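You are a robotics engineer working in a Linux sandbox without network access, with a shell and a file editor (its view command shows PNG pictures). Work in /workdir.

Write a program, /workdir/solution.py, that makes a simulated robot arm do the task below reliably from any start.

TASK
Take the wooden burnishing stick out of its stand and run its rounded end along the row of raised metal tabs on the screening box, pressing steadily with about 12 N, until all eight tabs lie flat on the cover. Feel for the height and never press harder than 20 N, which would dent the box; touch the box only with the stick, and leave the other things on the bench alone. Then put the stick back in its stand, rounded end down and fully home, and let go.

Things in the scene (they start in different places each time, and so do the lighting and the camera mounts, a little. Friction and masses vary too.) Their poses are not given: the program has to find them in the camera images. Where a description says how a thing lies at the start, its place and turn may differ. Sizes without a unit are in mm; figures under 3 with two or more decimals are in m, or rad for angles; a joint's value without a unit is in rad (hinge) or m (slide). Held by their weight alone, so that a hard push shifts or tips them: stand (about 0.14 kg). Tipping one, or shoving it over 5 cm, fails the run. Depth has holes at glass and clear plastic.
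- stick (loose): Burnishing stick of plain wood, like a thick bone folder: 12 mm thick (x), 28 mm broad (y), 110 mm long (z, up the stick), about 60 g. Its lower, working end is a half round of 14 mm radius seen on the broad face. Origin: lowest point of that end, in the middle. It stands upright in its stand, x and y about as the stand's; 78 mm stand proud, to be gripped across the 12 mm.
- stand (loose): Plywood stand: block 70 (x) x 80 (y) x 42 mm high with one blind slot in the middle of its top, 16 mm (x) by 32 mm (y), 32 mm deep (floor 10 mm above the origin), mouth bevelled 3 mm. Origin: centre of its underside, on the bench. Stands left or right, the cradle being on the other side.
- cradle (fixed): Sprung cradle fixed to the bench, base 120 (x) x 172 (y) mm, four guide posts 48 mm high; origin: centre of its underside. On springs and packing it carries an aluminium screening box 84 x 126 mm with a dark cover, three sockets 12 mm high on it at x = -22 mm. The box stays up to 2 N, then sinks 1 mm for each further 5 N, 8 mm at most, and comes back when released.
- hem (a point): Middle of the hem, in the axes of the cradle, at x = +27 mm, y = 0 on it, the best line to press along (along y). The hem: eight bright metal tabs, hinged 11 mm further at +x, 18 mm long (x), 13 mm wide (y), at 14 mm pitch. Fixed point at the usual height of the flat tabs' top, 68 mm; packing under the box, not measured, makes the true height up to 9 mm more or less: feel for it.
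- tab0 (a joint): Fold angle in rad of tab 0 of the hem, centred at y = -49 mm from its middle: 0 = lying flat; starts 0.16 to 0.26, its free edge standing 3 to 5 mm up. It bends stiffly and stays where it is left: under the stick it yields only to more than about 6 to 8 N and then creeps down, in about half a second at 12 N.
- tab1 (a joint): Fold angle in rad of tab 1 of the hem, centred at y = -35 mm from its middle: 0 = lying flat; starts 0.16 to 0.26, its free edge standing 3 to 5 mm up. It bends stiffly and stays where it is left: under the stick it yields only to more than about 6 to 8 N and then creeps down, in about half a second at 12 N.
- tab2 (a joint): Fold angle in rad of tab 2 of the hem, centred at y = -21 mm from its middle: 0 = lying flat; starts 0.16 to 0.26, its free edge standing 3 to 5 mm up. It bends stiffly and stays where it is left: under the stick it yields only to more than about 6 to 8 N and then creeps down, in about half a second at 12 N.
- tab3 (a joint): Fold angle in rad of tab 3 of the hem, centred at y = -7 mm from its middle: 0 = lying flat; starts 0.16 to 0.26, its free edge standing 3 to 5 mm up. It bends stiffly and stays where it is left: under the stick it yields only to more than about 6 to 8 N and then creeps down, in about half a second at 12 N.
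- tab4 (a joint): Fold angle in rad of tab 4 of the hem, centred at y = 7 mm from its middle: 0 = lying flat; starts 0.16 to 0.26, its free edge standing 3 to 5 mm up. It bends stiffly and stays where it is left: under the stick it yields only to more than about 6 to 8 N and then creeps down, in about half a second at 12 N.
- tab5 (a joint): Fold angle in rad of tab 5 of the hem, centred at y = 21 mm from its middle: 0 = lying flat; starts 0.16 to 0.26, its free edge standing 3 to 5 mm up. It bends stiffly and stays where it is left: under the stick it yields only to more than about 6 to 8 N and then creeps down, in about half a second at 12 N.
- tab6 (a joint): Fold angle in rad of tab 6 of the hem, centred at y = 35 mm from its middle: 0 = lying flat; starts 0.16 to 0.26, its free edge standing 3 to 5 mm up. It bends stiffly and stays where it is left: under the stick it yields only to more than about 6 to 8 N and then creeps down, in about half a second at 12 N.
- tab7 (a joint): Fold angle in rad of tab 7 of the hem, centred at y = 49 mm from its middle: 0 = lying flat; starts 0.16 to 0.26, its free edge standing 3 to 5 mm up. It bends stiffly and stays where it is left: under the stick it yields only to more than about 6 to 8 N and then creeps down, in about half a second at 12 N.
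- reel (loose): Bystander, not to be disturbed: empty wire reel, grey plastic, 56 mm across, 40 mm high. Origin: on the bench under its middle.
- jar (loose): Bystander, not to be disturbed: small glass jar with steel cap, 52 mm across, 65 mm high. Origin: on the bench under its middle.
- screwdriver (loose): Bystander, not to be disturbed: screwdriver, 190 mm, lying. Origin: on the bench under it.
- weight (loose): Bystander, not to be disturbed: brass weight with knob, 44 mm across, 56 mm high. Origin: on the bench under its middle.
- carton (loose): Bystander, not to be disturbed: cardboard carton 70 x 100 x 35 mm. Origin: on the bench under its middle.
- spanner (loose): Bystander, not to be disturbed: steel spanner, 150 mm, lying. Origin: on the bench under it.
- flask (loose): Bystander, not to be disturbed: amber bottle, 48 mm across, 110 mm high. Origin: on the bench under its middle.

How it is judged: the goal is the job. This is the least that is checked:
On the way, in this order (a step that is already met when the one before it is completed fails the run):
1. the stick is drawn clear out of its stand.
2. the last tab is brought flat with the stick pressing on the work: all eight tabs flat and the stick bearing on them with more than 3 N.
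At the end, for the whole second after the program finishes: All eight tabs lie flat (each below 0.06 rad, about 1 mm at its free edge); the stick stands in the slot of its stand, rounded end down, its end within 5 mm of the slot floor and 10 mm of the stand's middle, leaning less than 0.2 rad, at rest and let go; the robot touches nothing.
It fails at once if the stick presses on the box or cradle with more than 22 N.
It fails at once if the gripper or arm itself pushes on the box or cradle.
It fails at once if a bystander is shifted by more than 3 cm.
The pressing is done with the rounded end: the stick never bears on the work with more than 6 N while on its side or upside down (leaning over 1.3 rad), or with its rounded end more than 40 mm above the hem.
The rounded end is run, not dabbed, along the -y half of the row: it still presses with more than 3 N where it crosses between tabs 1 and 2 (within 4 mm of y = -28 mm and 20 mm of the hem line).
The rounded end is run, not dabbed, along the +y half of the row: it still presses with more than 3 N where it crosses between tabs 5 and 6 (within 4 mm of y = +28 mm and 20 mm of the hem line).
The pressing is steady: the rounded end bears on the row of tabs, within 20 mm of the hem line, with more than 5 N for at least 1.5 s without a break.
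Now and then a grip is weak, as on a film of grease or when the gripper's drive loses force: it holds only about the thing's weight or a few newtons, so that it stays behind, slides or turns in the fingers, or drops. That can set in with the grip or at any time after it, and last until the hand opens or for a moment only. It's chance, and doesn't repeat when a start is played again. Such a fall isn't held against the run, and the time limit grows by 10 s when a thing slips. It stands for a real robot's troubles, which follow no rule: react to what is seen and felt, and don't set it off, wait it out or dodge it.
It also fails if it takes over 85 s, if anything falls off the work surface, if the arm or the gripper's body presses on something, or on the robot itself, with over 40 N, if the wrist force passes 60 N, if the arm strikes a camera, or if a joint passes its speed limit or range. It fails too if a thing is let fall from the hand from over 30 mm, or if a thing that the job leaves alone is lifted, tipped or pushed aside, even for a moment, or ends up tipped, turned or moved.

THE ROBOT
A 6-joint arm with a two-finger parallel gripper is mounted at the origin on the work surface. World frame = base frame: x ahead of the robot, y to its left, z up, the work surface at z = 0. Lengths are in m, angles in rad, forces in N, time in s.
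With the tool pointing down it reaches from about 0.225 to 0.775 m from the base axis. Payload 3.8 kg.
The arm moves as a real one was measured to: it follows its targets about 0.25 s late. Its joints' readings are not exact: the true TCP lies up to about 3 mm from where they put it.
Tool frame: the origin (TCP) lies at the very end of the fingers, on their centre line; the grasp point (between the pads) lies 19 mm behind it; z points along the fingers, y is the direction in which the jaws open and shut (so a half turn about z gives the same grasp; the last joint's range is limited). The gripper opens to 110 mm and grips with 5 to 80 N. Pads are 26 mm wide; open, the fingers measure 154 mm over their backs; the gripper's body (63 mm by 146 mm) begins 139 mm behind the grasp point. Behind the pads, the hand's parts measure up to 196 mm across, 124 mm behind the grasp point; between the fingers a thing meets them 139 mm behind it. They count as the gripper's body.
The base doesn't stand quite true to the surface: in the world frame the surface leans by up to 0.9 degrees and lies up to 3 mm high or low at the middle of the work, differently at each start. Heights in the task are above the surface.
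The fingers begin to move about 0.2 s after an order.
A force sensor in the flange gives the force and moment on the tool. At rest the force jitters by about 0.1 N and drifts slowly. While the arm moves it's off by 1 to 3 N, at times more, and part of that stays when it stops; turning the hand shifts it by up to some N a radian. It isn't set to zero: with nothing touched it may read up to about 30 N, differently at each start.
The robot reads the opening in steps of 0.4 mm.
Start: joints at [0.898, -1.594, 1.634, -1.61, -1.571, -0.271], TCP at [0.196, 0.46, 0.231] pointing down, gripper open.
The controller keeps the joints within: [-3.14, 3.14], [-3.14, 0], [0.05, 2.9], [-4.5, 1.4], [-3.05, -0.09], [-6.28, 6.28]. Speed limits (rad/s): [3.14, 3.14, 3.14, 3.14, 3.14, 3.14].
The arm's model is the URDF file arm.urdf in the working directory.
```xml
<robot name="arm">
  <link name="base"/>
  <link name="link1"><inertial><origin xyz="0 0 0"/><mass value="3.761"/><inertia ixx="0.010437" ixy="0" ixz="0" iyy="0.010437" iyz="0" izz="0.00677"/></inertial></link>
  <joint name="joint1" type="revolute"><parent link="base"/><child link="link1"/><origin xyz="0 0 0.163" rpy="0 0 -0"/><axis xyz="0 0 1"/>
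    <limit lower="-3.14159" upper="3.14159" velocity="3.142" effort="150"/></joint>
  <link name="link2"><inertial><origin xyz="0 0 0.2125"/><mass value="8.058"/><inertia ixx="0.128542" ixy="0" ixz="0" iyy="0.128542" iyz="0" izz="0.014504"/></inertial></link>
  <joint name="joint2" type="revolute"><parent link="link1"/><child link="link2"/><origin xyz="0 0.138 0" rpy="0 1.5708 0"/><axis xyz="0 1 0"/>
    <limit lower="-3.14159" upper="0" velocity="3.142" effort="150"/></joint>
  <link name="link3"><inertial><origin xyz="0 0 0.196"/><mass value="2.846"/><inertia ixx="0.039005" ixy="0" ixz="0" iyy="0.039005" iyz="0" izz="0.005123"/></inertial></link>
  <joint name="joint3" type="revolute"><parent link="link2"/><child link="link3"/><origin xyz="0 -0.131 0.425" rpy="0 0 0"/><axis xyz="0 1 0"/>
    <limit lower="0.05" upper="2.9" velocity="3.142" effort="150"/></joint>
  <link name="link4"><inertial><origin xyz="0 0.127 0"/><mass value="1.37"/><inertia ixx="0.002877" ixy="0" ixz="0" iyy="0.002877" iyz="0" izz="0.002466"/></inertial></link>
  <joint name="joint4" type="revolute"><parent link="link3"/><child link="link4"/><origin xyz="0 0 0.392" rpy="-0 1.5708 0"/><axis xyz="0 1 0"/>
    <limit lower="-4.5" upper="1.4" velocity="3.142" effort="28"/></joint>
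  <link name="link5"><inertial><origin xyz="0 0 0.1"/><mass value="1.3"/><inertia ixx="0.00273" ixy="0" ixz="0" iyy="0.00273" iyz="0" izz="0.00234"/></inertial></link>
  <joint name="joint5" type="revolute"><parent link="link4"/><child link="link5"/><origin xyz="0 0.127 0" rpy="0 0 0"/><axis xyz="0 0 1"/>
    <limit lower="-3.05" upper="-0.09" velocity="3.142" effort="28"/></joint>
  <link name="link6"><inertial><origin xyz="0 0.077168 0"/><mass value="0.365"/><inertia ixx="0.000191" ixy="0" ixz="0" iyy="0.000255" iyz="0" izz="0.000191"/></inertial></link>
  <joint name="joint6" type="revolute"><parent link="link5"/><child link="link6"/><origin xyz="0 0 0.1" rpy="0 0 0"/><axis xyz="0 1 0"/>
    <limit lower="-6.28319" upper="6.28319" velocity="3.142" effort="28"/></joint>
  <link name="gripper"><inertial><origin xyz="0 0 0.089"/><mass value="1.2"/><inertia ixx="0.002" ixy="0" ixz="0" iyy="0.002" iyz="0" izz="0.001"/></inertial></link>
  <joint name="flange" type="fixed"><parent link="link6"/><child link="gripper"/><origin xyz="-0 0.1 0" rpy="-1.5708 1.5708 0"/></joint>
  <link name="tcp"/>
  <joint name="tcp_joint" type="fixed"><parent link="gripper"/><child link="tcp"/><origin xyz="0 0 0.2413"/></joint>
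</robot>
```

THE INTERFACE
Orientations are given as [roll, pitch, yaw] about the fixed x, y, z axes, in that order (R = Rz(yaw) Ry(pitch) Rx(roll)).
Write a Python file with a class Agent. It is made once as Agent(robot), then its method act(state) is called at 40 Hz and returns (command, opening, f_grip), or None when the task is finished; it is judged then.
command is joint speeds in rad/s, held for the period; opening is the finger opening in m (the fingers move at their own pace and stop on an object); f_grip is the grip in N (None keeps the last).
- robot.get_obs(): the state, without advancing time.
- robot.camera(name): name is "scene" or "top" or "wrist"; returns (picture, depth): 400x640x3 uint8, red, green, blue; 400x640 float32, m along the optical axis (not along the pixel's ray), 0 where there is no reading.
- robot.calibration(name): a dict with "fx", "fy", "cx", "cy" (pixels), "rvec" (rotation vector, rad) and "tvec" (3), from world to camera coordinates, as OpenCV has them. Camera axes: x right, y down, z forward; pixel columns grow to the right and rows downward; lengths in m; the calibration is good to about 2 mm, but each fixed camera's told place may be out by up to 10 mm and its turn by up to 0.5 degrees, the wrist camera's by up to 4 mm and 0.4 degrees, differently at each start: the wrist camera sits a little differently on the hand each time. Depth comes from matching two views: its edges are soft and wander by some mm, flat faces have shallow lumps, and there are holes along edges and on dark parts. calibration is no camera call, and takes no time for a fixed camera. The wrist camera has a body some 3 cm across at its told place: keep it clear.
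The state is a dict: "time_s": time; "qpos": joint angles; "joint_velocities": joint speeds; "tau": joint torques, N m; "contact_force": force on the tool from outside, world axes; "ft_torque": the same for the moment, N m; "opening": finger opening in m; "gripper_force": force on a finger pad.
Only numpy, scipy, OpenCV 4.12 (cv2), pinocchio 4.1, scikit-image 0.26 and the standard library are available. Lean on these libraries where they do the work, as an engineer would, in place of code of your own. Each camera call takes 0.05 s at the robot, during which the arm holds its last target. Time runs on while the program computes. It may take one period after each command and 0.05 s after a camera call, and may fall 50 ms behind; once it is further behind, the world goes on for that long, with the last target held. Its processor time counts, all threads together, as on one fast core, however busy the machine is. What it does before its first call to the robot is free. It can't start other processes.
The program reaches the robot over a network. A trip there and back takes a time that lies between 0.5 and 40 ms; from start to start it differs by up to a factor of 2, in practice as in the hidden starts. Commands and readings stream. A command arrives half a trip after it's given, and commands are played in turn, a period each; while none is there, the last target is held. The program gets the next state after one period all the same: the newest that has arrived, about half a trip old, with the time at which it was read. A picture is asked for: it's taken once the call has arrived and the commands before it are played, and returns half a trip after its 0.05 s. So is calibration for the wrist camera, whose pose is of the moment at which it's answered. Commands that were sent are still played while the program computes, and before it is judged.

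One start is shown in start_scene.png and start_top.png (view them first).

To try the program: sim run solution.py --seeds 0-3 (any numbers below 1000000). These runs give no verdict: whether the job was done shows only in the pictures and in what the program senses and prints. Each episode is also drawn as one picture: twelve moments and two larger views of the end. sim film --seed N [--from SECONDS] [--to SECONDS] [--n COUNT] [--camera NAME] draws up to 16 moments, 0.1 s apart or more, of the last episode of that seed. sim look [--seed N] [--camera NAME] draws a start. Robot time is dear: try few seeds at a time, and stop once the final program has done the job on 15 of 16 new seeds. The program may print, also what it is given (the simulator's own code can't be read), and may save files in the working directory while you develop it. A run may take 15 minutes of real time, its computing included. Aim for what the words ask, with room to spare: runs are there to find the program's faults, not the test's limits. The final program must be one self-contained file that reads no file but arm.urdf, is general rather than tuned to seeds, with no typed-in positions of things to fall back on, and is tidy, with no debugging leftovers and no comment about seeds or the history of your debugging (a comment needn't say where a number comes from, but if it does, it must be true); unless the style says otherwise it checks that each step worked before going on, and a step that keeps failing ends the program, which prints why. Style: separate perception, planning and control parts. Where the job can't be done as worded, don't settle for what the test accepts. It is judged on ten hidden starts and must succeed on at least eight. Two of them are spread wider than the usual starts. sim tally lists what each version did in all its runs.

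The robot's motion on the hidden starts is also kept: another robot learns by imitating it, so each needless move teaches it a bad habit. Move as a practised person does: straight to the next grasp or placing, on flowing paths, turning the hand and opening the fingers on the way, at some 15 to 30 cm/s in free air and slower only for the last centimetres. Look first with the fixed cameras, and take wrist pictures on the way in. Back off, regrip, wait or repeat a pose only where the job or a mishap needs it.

View /workdir/start_scene.png

View /workdir/start_top.png

```bash
cd /workdir; ls -la; sim --help; sim run --help; sim look --help; sim film --help; nproc; python -V
```

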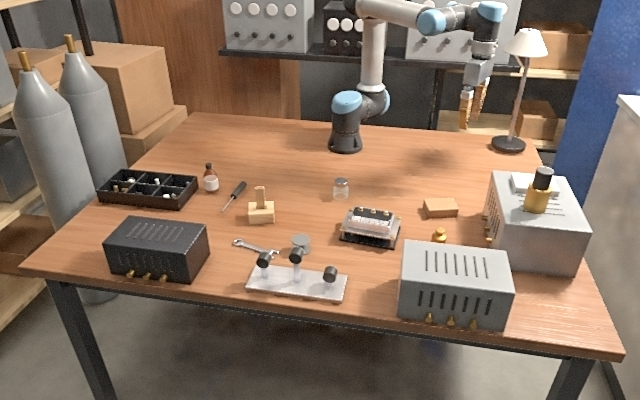

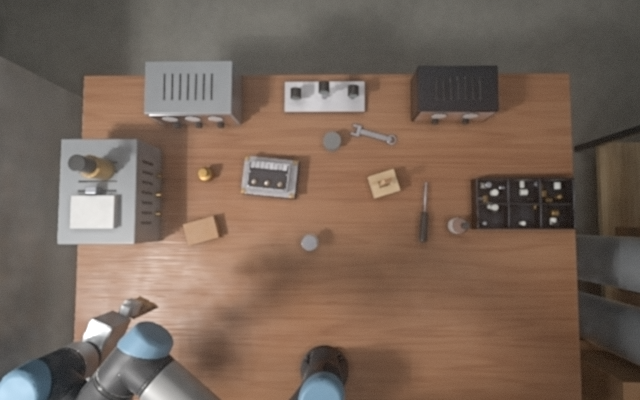

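```text
total 700
drwxr-xr-x  3 agent agent   4096 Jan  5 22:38 .
drwxr-xr-x 23 root  root    4096 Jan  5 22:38 ..
-rw-r--r--  1 agent agent   2853 Jan  1  1970 arm.urdf
drwxr-xr-x  2 agent agent   4096 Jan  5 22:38 pics
-rw-r--r--  1 agent agent 384858 Jan  1  1970 start_scene.png
-rw-r--r--  1 agent agent 311958 Jan  1  1970 start_top.png
usage: sim [-h] {run,look,film,tally} ...

positional arguments:
  {run,look,film,tally}

options:
  -h, --help            show this help message and exit
usage: sim run [-h] [--seeds SEEDS] [--film] program

positional arguments:
  program

options:
  -h, --help     show this help message and exit
  --seeds SEEDS
  --film
usage: sim look [-h] [--seed SEED] [--camera CAMERA]

options:
  -h, --help       show this help message and exit
  --seed SEED
  --camera CAMERA
usage: sim film [-h] [--seed SEED] [--from START] [--to STOP] [--n N]
                [--camera CAMERA]

options:
  -h, --help       show this help message and exit
  --seed SEED
  --from START
  --to STOP
  --n N
  --camera CAMERA
4
Python 3.13.15
```

```bash
cd /workdir; mkdir -p data; cat > grab.py <<'E'
import numpy as np, pickle, time, os
class Agent:
    def __init__(s, robot):
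        s.r=robot
    def act(s, st):
        d={'st':st}
        for n in ('top','scene','wrist'):
            t0=s.r.get_obs()['time_s']
            d[n]=s.r.camera(n)+(s.r.calibration(n),)
            print(n,t0,s.r.get_obs()['time_s'])
        k=len([f for f in os.listdir('/workdir/data') if f.startswith('start')])
        pickle.dump(d,open(f'/workdir/data/start_{time.time_ns()}.pkl','wb'))
        print(st, d['top'][2], d['scene'][2], d['wrist'][2])
        return None
E
time sim run grab.py --seeds 0-1; ls data pics; sim look --seed 2 --camera wrist; sim tally
```

```text
seed 0: ran (1.51 s)
  peaks (forces smoothed over 0.04 s; joint_speed as a share of its limit): {'wrist_N': 0.03, 'joint_speed': 0.0}
  printed:
    top 0.0 0.0583
    scene 0.0583 0.1167
    wrist 0.1167 0.2
    {'time_s': 0.0, 'qpos': array([ 0.897696, -1.594296,  1.6338  , -1.610304, -1.5708  , -0.271308]), 'joint_velocities': array([ 1.08200811e-03, -6.60353088e-04, -2.89552507e-03,  7.33958615e-05,
           -2.26513018e-03,  2.50463189e-04]), 'tau': array([-2.37911944e-02, -2.34871523e+01, -2.45475096e+01, -2.80376358e+00,
           -1.99548771e-02,  2.14217713e-03]), 'contact_force': array([  9.11067837,  17.67567077, -29.61726965]), 'ft_torque': array([ 0.78584582, -0.09026433,  0.18927097]), 'gripper_force': 0.0, 'opening': 0.110366} {'fx': 377.13061971712165, 'fy': 377.13061971712165, 'cx': 326.9339927262207, 'cy': 202.98398293230093, 'rvec': array([ 2.17046755, -2.19322659,  0.07170555]), 'tvec': array([-0.01662183,  0.54822439,  1.17818671])} {'fx': 465.4468491264112, 'fy': 465.4468491264112, 'cx': 322.1220387640476, 'cy': 197.71719979007693, 'rvec': array([ 1.46942161,  1.81216337, -0.95390164]), 'tvec': array([ 0.10601236, -0.22117691,  1.97680178])} {'fx': 299.9103799169085, 'fy': 299.9103799169085, 'cx': 324.671076703465, 'cy': 201.80631563227604, 'rvec': array([-2.86902272,  0.58369456,  0.06411689]), 'tvec': array([0.00946531, 0.46156895, 0.56510122])}
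seed 1: ran (1.54 s)
  peaks (forces smoothed over 0.04 s; joint_speed as a share of its limit): {'wrist_N': 0.02, 'joint_speed': 0.0}
  printed:
    top 0.0 0.0667
    scene 0.0667 0.1333
    wrist 0.1333 0.2333
    {'time_s': 0.0, 'qpos': array([ 0.897696, -1.594296,  1.6338  , -1.610304, -1.5708  , -0.271296]), 'joint_velocities': array([-0.00048571,  0.00037371, -0.0026217 ,  0.00078825,  0.00180945,
            0.00199805]), 'tau': array([-3.57138013e-01, -2.28604735e+01, -2.45949631e+01, -2.84149064e+00,
           -2.39575661e-02,  5.02747144e-03]), 'contact_force': array([  2.67777077, -16.73312782,  -7.63404041]), 'ft_torque': array([ 0.02491765, -0.0869604 ,  0.2191297 ]), 'gripper_force': 0.0, 'opening': 0.110366} {'fx': 377.13061971712165, 'fy': 377.13061971712165, 'cx': 326.9339927262207, 'cy': 202.98398293230093, 'rvec': array([ 2.16212902, -2.20623162,  0.0728604 ]), 'tvec': array([0.00792832, 0.53934676, 1.19585097])} {'fx': 465.4468491264112, 'fy': 465.4468491264112, 'cx': 322.1220387640476, 'cy': 197.71719979007693, 'rvec': array([ 1.47423092,  1.77458996, -0.97028251]), 'tvec': array([ 0.09219598, -0.23124297,  1.96060888])} {'fx': 299.9103799169085, 'fy': 299.9103799169085, 'cx': 324.671076703465, 'cy': 201.80631563227604, 'rvec': array([-2.86902291,  0.58369471,  0.06411652]), 'tvec': array([0.00946636, 0.46156938, 0.56510057])}
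2 run
data:
start_1799188759886814449.pkl
start_1799188759937771776.pkl

pics:
picture: /workdir/pics/look_1.png
version 1, grab.py: 2 runs, on seeds 0-1; peak wrist force 0 N, highest fall 0 mm, largest shift of a thing to be left alone 0 mm
The program as it stands hasn't run.

real	0m3.663s
user	0m0.021s
sys	0m0.007s
```

View /workdir/pics/look_1.png

```bash
cd /workdir; ls -la . data pics; cat > u.py <<'E'
import numpy as np, cv2, pickle, glob, pinocchio as pin
np.set_printoptions(precision=4,suppress=True,linewidth=160)
M=pin.buildModelFromUrdf('/workdir/arm.urdf');D=M.createData();F=M.getFrameId('tcp')
def fk(q):
    pin.framesForwardKinematics(M,D,np.array(q));return D.oMf[F].homogeneous.copy()
def pose(c):
    R=cv2.Rodrigues(np.array(c['rvec']))[0];T=np.eye(4);T[:3,:3]=R.T;T[:3,3]=-R.T@c['tvec'];return T
def cloud(d,c):
    v,u=np.mgrid[:400,:640];P=np.stack([(u-c['cx'])/c['fx']*d,(v-c['cy'])/c['fy']*d,d],-1);T=pose(c);return P@T[:3,:3].T+T[:3,3]
E
cat > a.py <<'E'
from u import *
rows=[]
for f in sorted(glob.glob('data/start*')):
    d=pickle.load(open(f,'rb'));T=fk(d['st']['qpos']);print(T);print(np.linalg.inv(T)@pose(d['wrist'][2]))
    for n in('top','scene'):print(n,pose(d[n][2])[:3,3])
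    for n in ('top','scene'):
        im,dp,c=d[n];P=cloud(dp,c);z=cv2.applyColorMap(np.clip((P[...,2]+.02)/.15*255,0,255).astype('u1'),cv2.COLORMAP_TURBO);z[dp==0]=0
        s=np.s_[110:260,190:460] if n=='top' else np.s_[150:300,190:460]
        rows.append(cv2.resize(np.hstack([im[s][...,::-1],z[s]]),None,fx=2.6,fy=2.6,interpolation=cv2.INTER_NEAREST))
cv2.imwrite('pics/a.png',np.vstack(rows))
E
python a.py
```

View /workdir/pics/a.png

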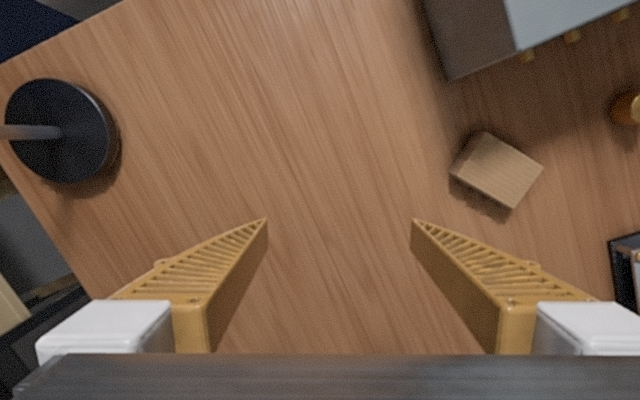

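```text
.:
total 708
drwxr-xr-x  4 agent agent   4096 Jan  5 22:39 .
drwxr-xr-x 23 root  root    4096 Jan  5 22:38 ..
-rw-r--r--  1 agent agent   2853 Jan  1  1970 arm.urdf
drwxr-xr-x  2 agent agent   4096 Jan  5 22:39 data
-rw-r--r--  1 agent agent    558 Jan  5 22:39 grab.py
drwxr-xr-x  2 agent agent   4096 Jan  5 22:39 pics
-rw-r--r--  1 agent agent 384858 Jan  1  1970 start_scene.png
-rw-r--r--  1 agent agent 311958 Jan  1  1970 start_top.png

data:
total 10512
drwxr-xr-x 2 agent agent    4096 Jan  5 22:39 .
drwxr-xr-x 4 agent agent    4096 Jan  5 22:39 ..
-rw-r--r-- 1 agent agent 5377477 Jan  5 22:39 start_1799188759886814449.pkl
-rw-r--r-- 1 agent agent 5377477 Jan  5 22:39 start_1799188759937771776.pkl

pics:
total 384
drwxr-xr-x 2 agent agent   4096 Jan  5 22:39 .
drwxr-xr-x 4 agent agent   4096 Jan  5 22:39 ..
-rw-r--r-- 1 agent agent 382278 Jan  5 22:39 look_1.png
[[-0.3911 -0.9204 -0.      0.1955]
 [-0.9204  0.3911 -0.      0.4602]
 [ 0.      0.     -1.      0.2311]
 [ 0.      0.      0.      1.    ]]
[[-0.0004  0.9764  0.2158 -0.0726]
 [-1.     -0.0004  0.0002  0.0095]
 [ 0.0003 -0.2158  0.9764 -0.2211]
 [ 0.      0.      0.      1.    ]]
top [ 0.462  -0.0292  1.2143]
scene [1.7581 0.2282 0.9082]
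[[-0.3911 -0.9204 -0.      0.1955]
 [-0.9204  0.3911 -0.      0.4602]
 [ 0.      0.     -1.      0.2311]
 [ 0.      0.      0.      1.    ]]
[[-0.0004  0.9764  0.2158 -0.0726]
 [-1.     -0.0004  0.0002  0.0095]
 [ 0.0003 -0.2158  0.9764 -0.2211]
 [ 0.      0.      0.      1.    ]]
top [ 0.4545 -0.006   1.2306]
scene [1.773  0.2162 0.8459]
```

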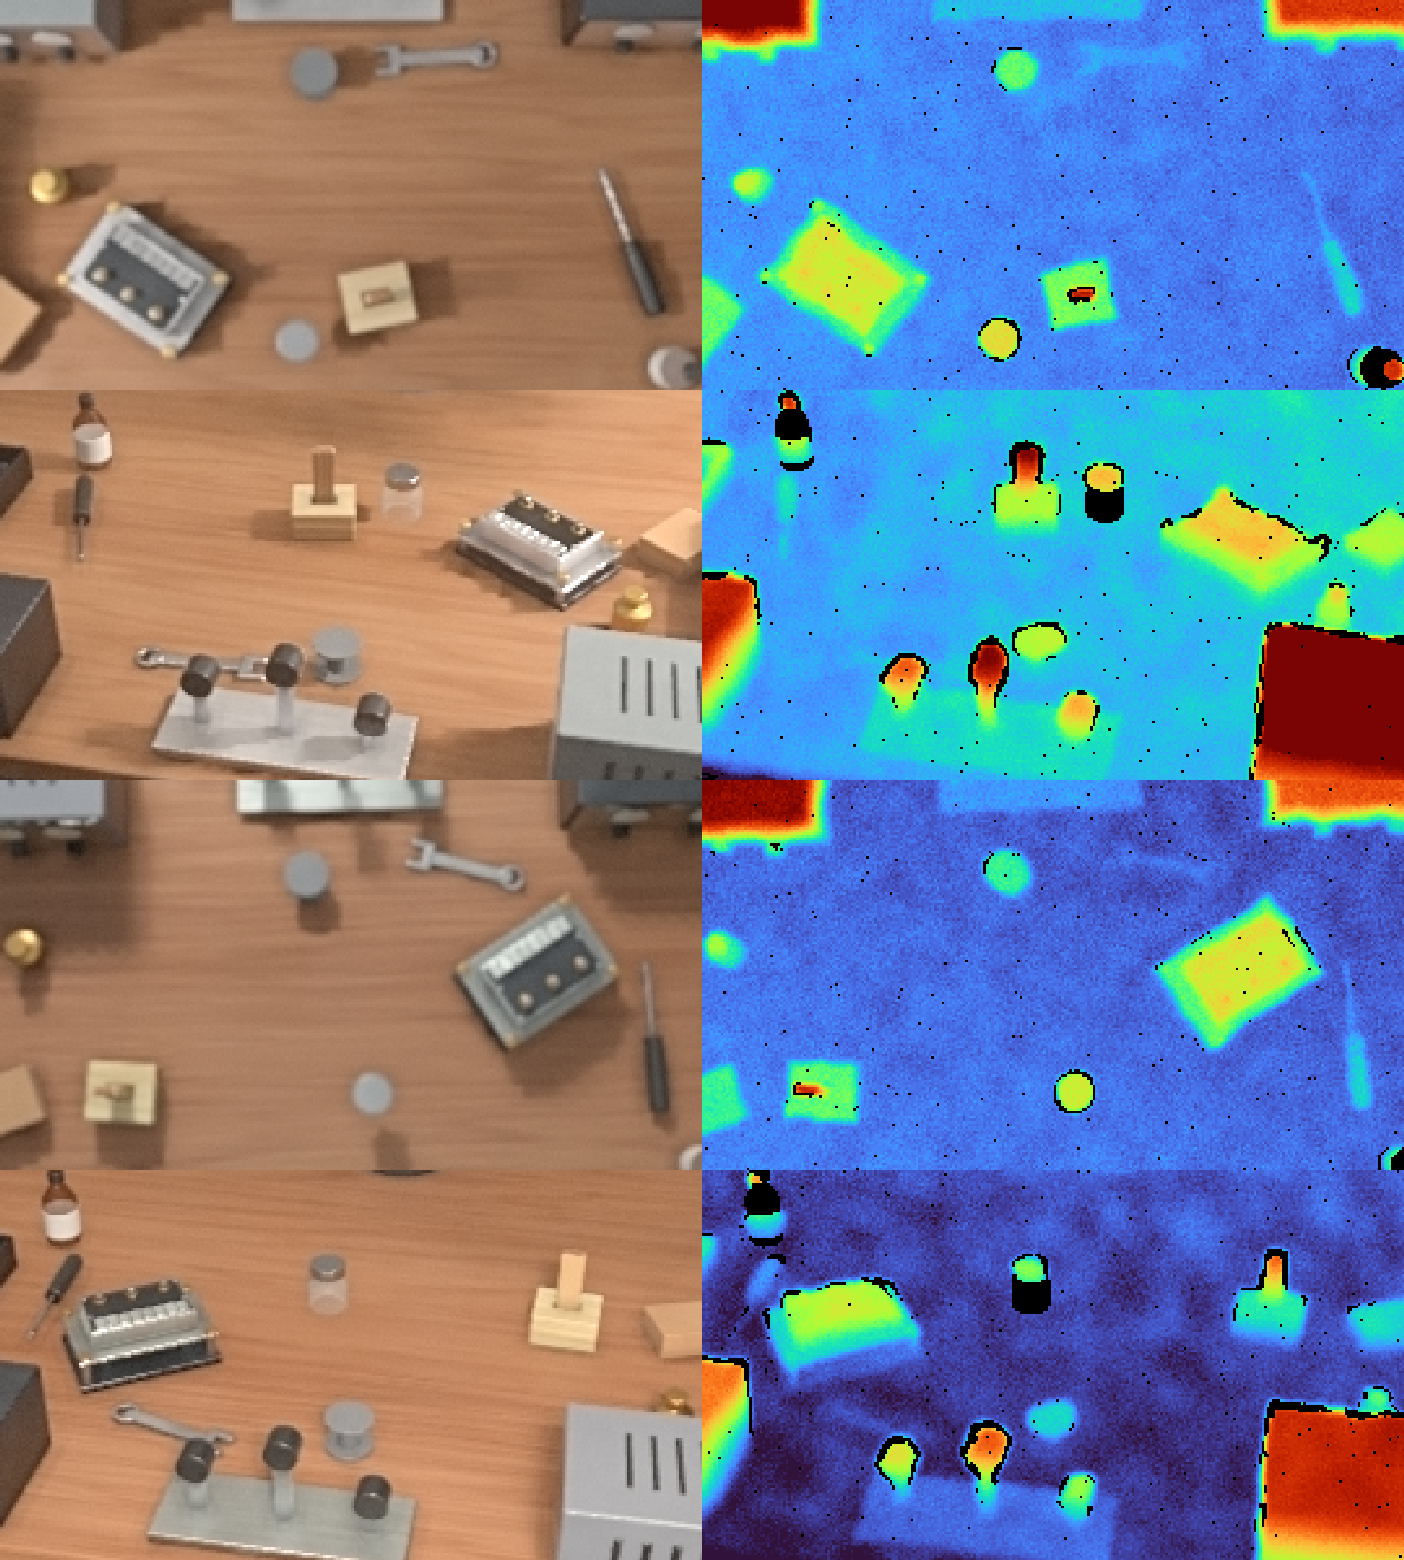

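```bash
cd /workdir; cat > probe.py <<'E'
import numpy as np, cv2, pickle, time, pinocchio as pin
M=pin.buildModelFromUrdf('arm.urdf');D=M.createData();F=M.getFrameId('tcp')
def fk(q):
    pin.framesForwardKinematics(M,D,np.array(q));return D.oMf[F].homogeneous.copy()
def pose(c):
    R=cv2.Rodrigues(np.array(c['rvec']))[0];T=np.eye(4);T[:3,:3]=R.T;T[:3,3]=-R.T@c['tvec'];return T
def cloud(d,c):
    v,u=np.mgrid[:400,:640];P=np.stack([(u-c['cx'])/c['fx']*d,(v-c['cy'])/c['fy']*d,d],-1);T=pose(c);return P@T[:3,:3].T+T[:3,3]
def down(yaw):
    c,s=np.cos(yaw),np.sin(yaw);return np.array([[s,-c,0],[-c,-s,0],[0,0,-1.]])
class Agent:
    def __init__(s, robot):
        s.r=robot;s.g=s.run();s.log=[];s.pics=[];s.op=.11
    def act(s,st):
        s.st=st
        try: v=next(s.g)
        except StopIteration:
            pickle.dump(dict(log=s.log,pics=s.pics,info=s.info),open(f'/workdir/data/probe_{time.time_ns()}.pkl','wb'));return None
        s.log.append((st,s.q.copy()));return v,s.op,40
    def pic(s,n,tag):
        a=s.r.get_obs();im,d=s.r.camera(n);b=s.r.get_obs();s.pics.append(dict(n=n,tag=tag,im=im,d=d,a=a,b=b));return im,d
    def move(s,p,R,T,at=()):
        X=fk(s.q);w=pin.log3(R@X[:3,:3].T);N=int(T*40)
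        for i in range(1,N+1):
            u=.5-.5*np.cos(np.pi*i/N);pp=X[:3,3]+u*(p-X[:3,3]);RR=pin.exp3(u*w)@X[:3,:3];q=s.q.copy()
            for _ in range(3):
                Y=fk(q);J=pin.computeFrameJacobian(M,D,q,F,pin.LOCAL_WORLD_ALIGNED);q+=np.linalg.solve(J,np.r_[pp-Y[:3,3],pin.log3(RR@Y[:3,:3].T)])
            v=(q-s.q)*40;s.q=q;yield v
            if i in at:s.pic('wrist','moving')
    def wait(s,T):
        for i in range(int(T*40)):yield np.zeros(6)
    def run(s):
        s.q=s.st['qpos'].copy();cw=s.r.calibration('wrist');s.pic('wrist','start');s.pic('scene','start')
        im,d=s.pic('top','start');c=s.r.calibration('top');P=cloud(d,c)
        ok=(d>0)&(P[...,0]>.22)&(P[...,0]<.74)&(abs(P[...,1])<.42);Q=P[ok][::10];A=np.c_[Q[:,:2],np.ones(len(Q))];pl=np.r_[0,0,np.median(Q[:,2])]
        for t in(.015,.008,.004):
            k=abs(A@pl-Q[:,2])<t;pl=np.linalg.lstsq(A[k],Q[k,2],rcond=None)[0]
        h=P[...,2]-P[...,:2]@pl[:2]-pl[2];n,L=cv2.connectedComponents((ok&(h>.03)).astype('u1'))
        for i in range(1,n):
            m=L==i;(x,y),(a,b),an=cv2.minAreaRect(P[m][:,:2].astype('f4'))
            if a>b:a,b,an=b,a,an+90
            an=np.radians((an+90)%180-90)
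            if .09<a<.135 and .14<b<.19 and h[m].max()<.1:cr=(x,y,an)
            if .06<a<.085 and .07<b<.095 and h[m].max()>.08 and np.median(h[m])<.05:sd=(x,y,an)
        print(sd,cr,pl);s.info=dict(sd=sd,cr=cr,pl=pl,cw=cw,q0=s.q.copy(),ct=c,cs=s.r.calibration('scene'))
        s.op=.07
        yield from s.move(np.r_[sd[:2],.19],down(sd[2]),2.6,at=(70,90));yield from s.wait(.7);s.pic('wrist','s19')
        yield from s.move(np.r_[sd[:2],.14],down(sd[2]),.6);yield from s.wait(.6);s.pic('wrist','s14')
        yield from s.move(np.r_[sd[:2],.07],down(sd[2]),.8,at=(22,));yield from s.wait(.6);s.pic('wrist','s07')
        yield from s.move(np.r_[sd[:2],.16],down(sd[2]),.8);s.op=.012
        yield from s.move(np.r_[cr[0]+.027*np.cos(cr[2]),cr[1]+.027*np.sin(cr[2]),.15],down(cr[2]),2,at=(55,));yield from s.wait(.7);s.pic('wrist','c15')
E
sim run probe.py --seeds 2-3
cat > a.py <<'E'
from u import *
for j,f in enumerate(sorted(glob.glob('data/probe*'))):
    d=pickle.load(open(f,'rb'));I=d['info'];X=np.linalg.inv(fk(I['q0']))@pose(I['cw']);rows=[]
    for p in d['pics']:
        print(p['tag'],p['a']['time_s'],p['b']['time_s'])
        if p['tag'] in('s19','s14','s07','c15'):
            c=I['cw'];T=fk(p['b']['qpos'])@X;dp=p['d'];v,u=np.mgrid[:400,:640];P=np.stack([(u-c['cx'])/c['fx']*dp,(v-c['cy'])/c['fy']*dp,dp],-1)@T[:3,:3].T+T[:3,3]
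            z=cv2.applyColorMap(np.clip((P[...,2]+.02)/.17*255,0,255).astype('u1'),cv2.COLORMAP_TURBO);z[dp==0]=0
            rows.append(np.hstack([p['im'][...,::-1],z]))
    cv2.imwrite(f'pics/a{j}.png',np.vstack(rows))
E
python a.py
```

View /workdir/pics/a0.png

```text
seed 2: ran (11.57 s)
  peaks (forces smoothed over 0.04 s; joint_speed as a share of its limit): {'wrist_N': 2.04, 'joint_speed': 0.31}
  printed:
    (0.6190885901451111, -0.15021108090877533, np.float64(-0.42440681079526205)) (0.623824417591095, 0.11967752873897552, np.float64(-0.06287843175926135)) [0.00705878 0.01180246 0.0003176 ]
seed 3: ran (11.57 s)
  peaks (forces smoothed over 0.04 s; joint_speed as a share of its limit): {'wrist_N': 1.31, 'joint_speed': 0.3}
  printed:
    (0.4936618208885193, 0.12807568907737732, np.float64(-0.35902340971467217)) (0.5675205588340759, -0.2213703840970993, np.float64(0.3370150131767437)) [ 1.29849976e-02 -1.43936882e-05 -3.15749830e-03]
seed 2 drawn, picture: /workdir/pics/film_4_2.png
seed 3 drawn, picture: /workdir/pics/film_4_3.png
2 run
start 0.0167 0.0833
start 0.0833 0.1583
start 0.1583 0.225
moving 1.975 2.0583
moving 2.5583 2.6333
s19 3.6833 3.7667
s14 4.9667 5.0417
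moving 5.5917 5.675
s07 6.525 6.6
moving 8.775 8.8583
c15 10.1833 10.2583
start 0.0167 0.0917
start 0.0917 0.1583
start 0.1583 0.2333
moving 1.9833 2.0667
moving 2.5667 2.65
s19 3.7 3.775
s14 4.975 5.05
moving 5.6 5.675
s07 6.525 6.6083
moving 8.7833 8.8667
c15 10.1917 10.2667
```

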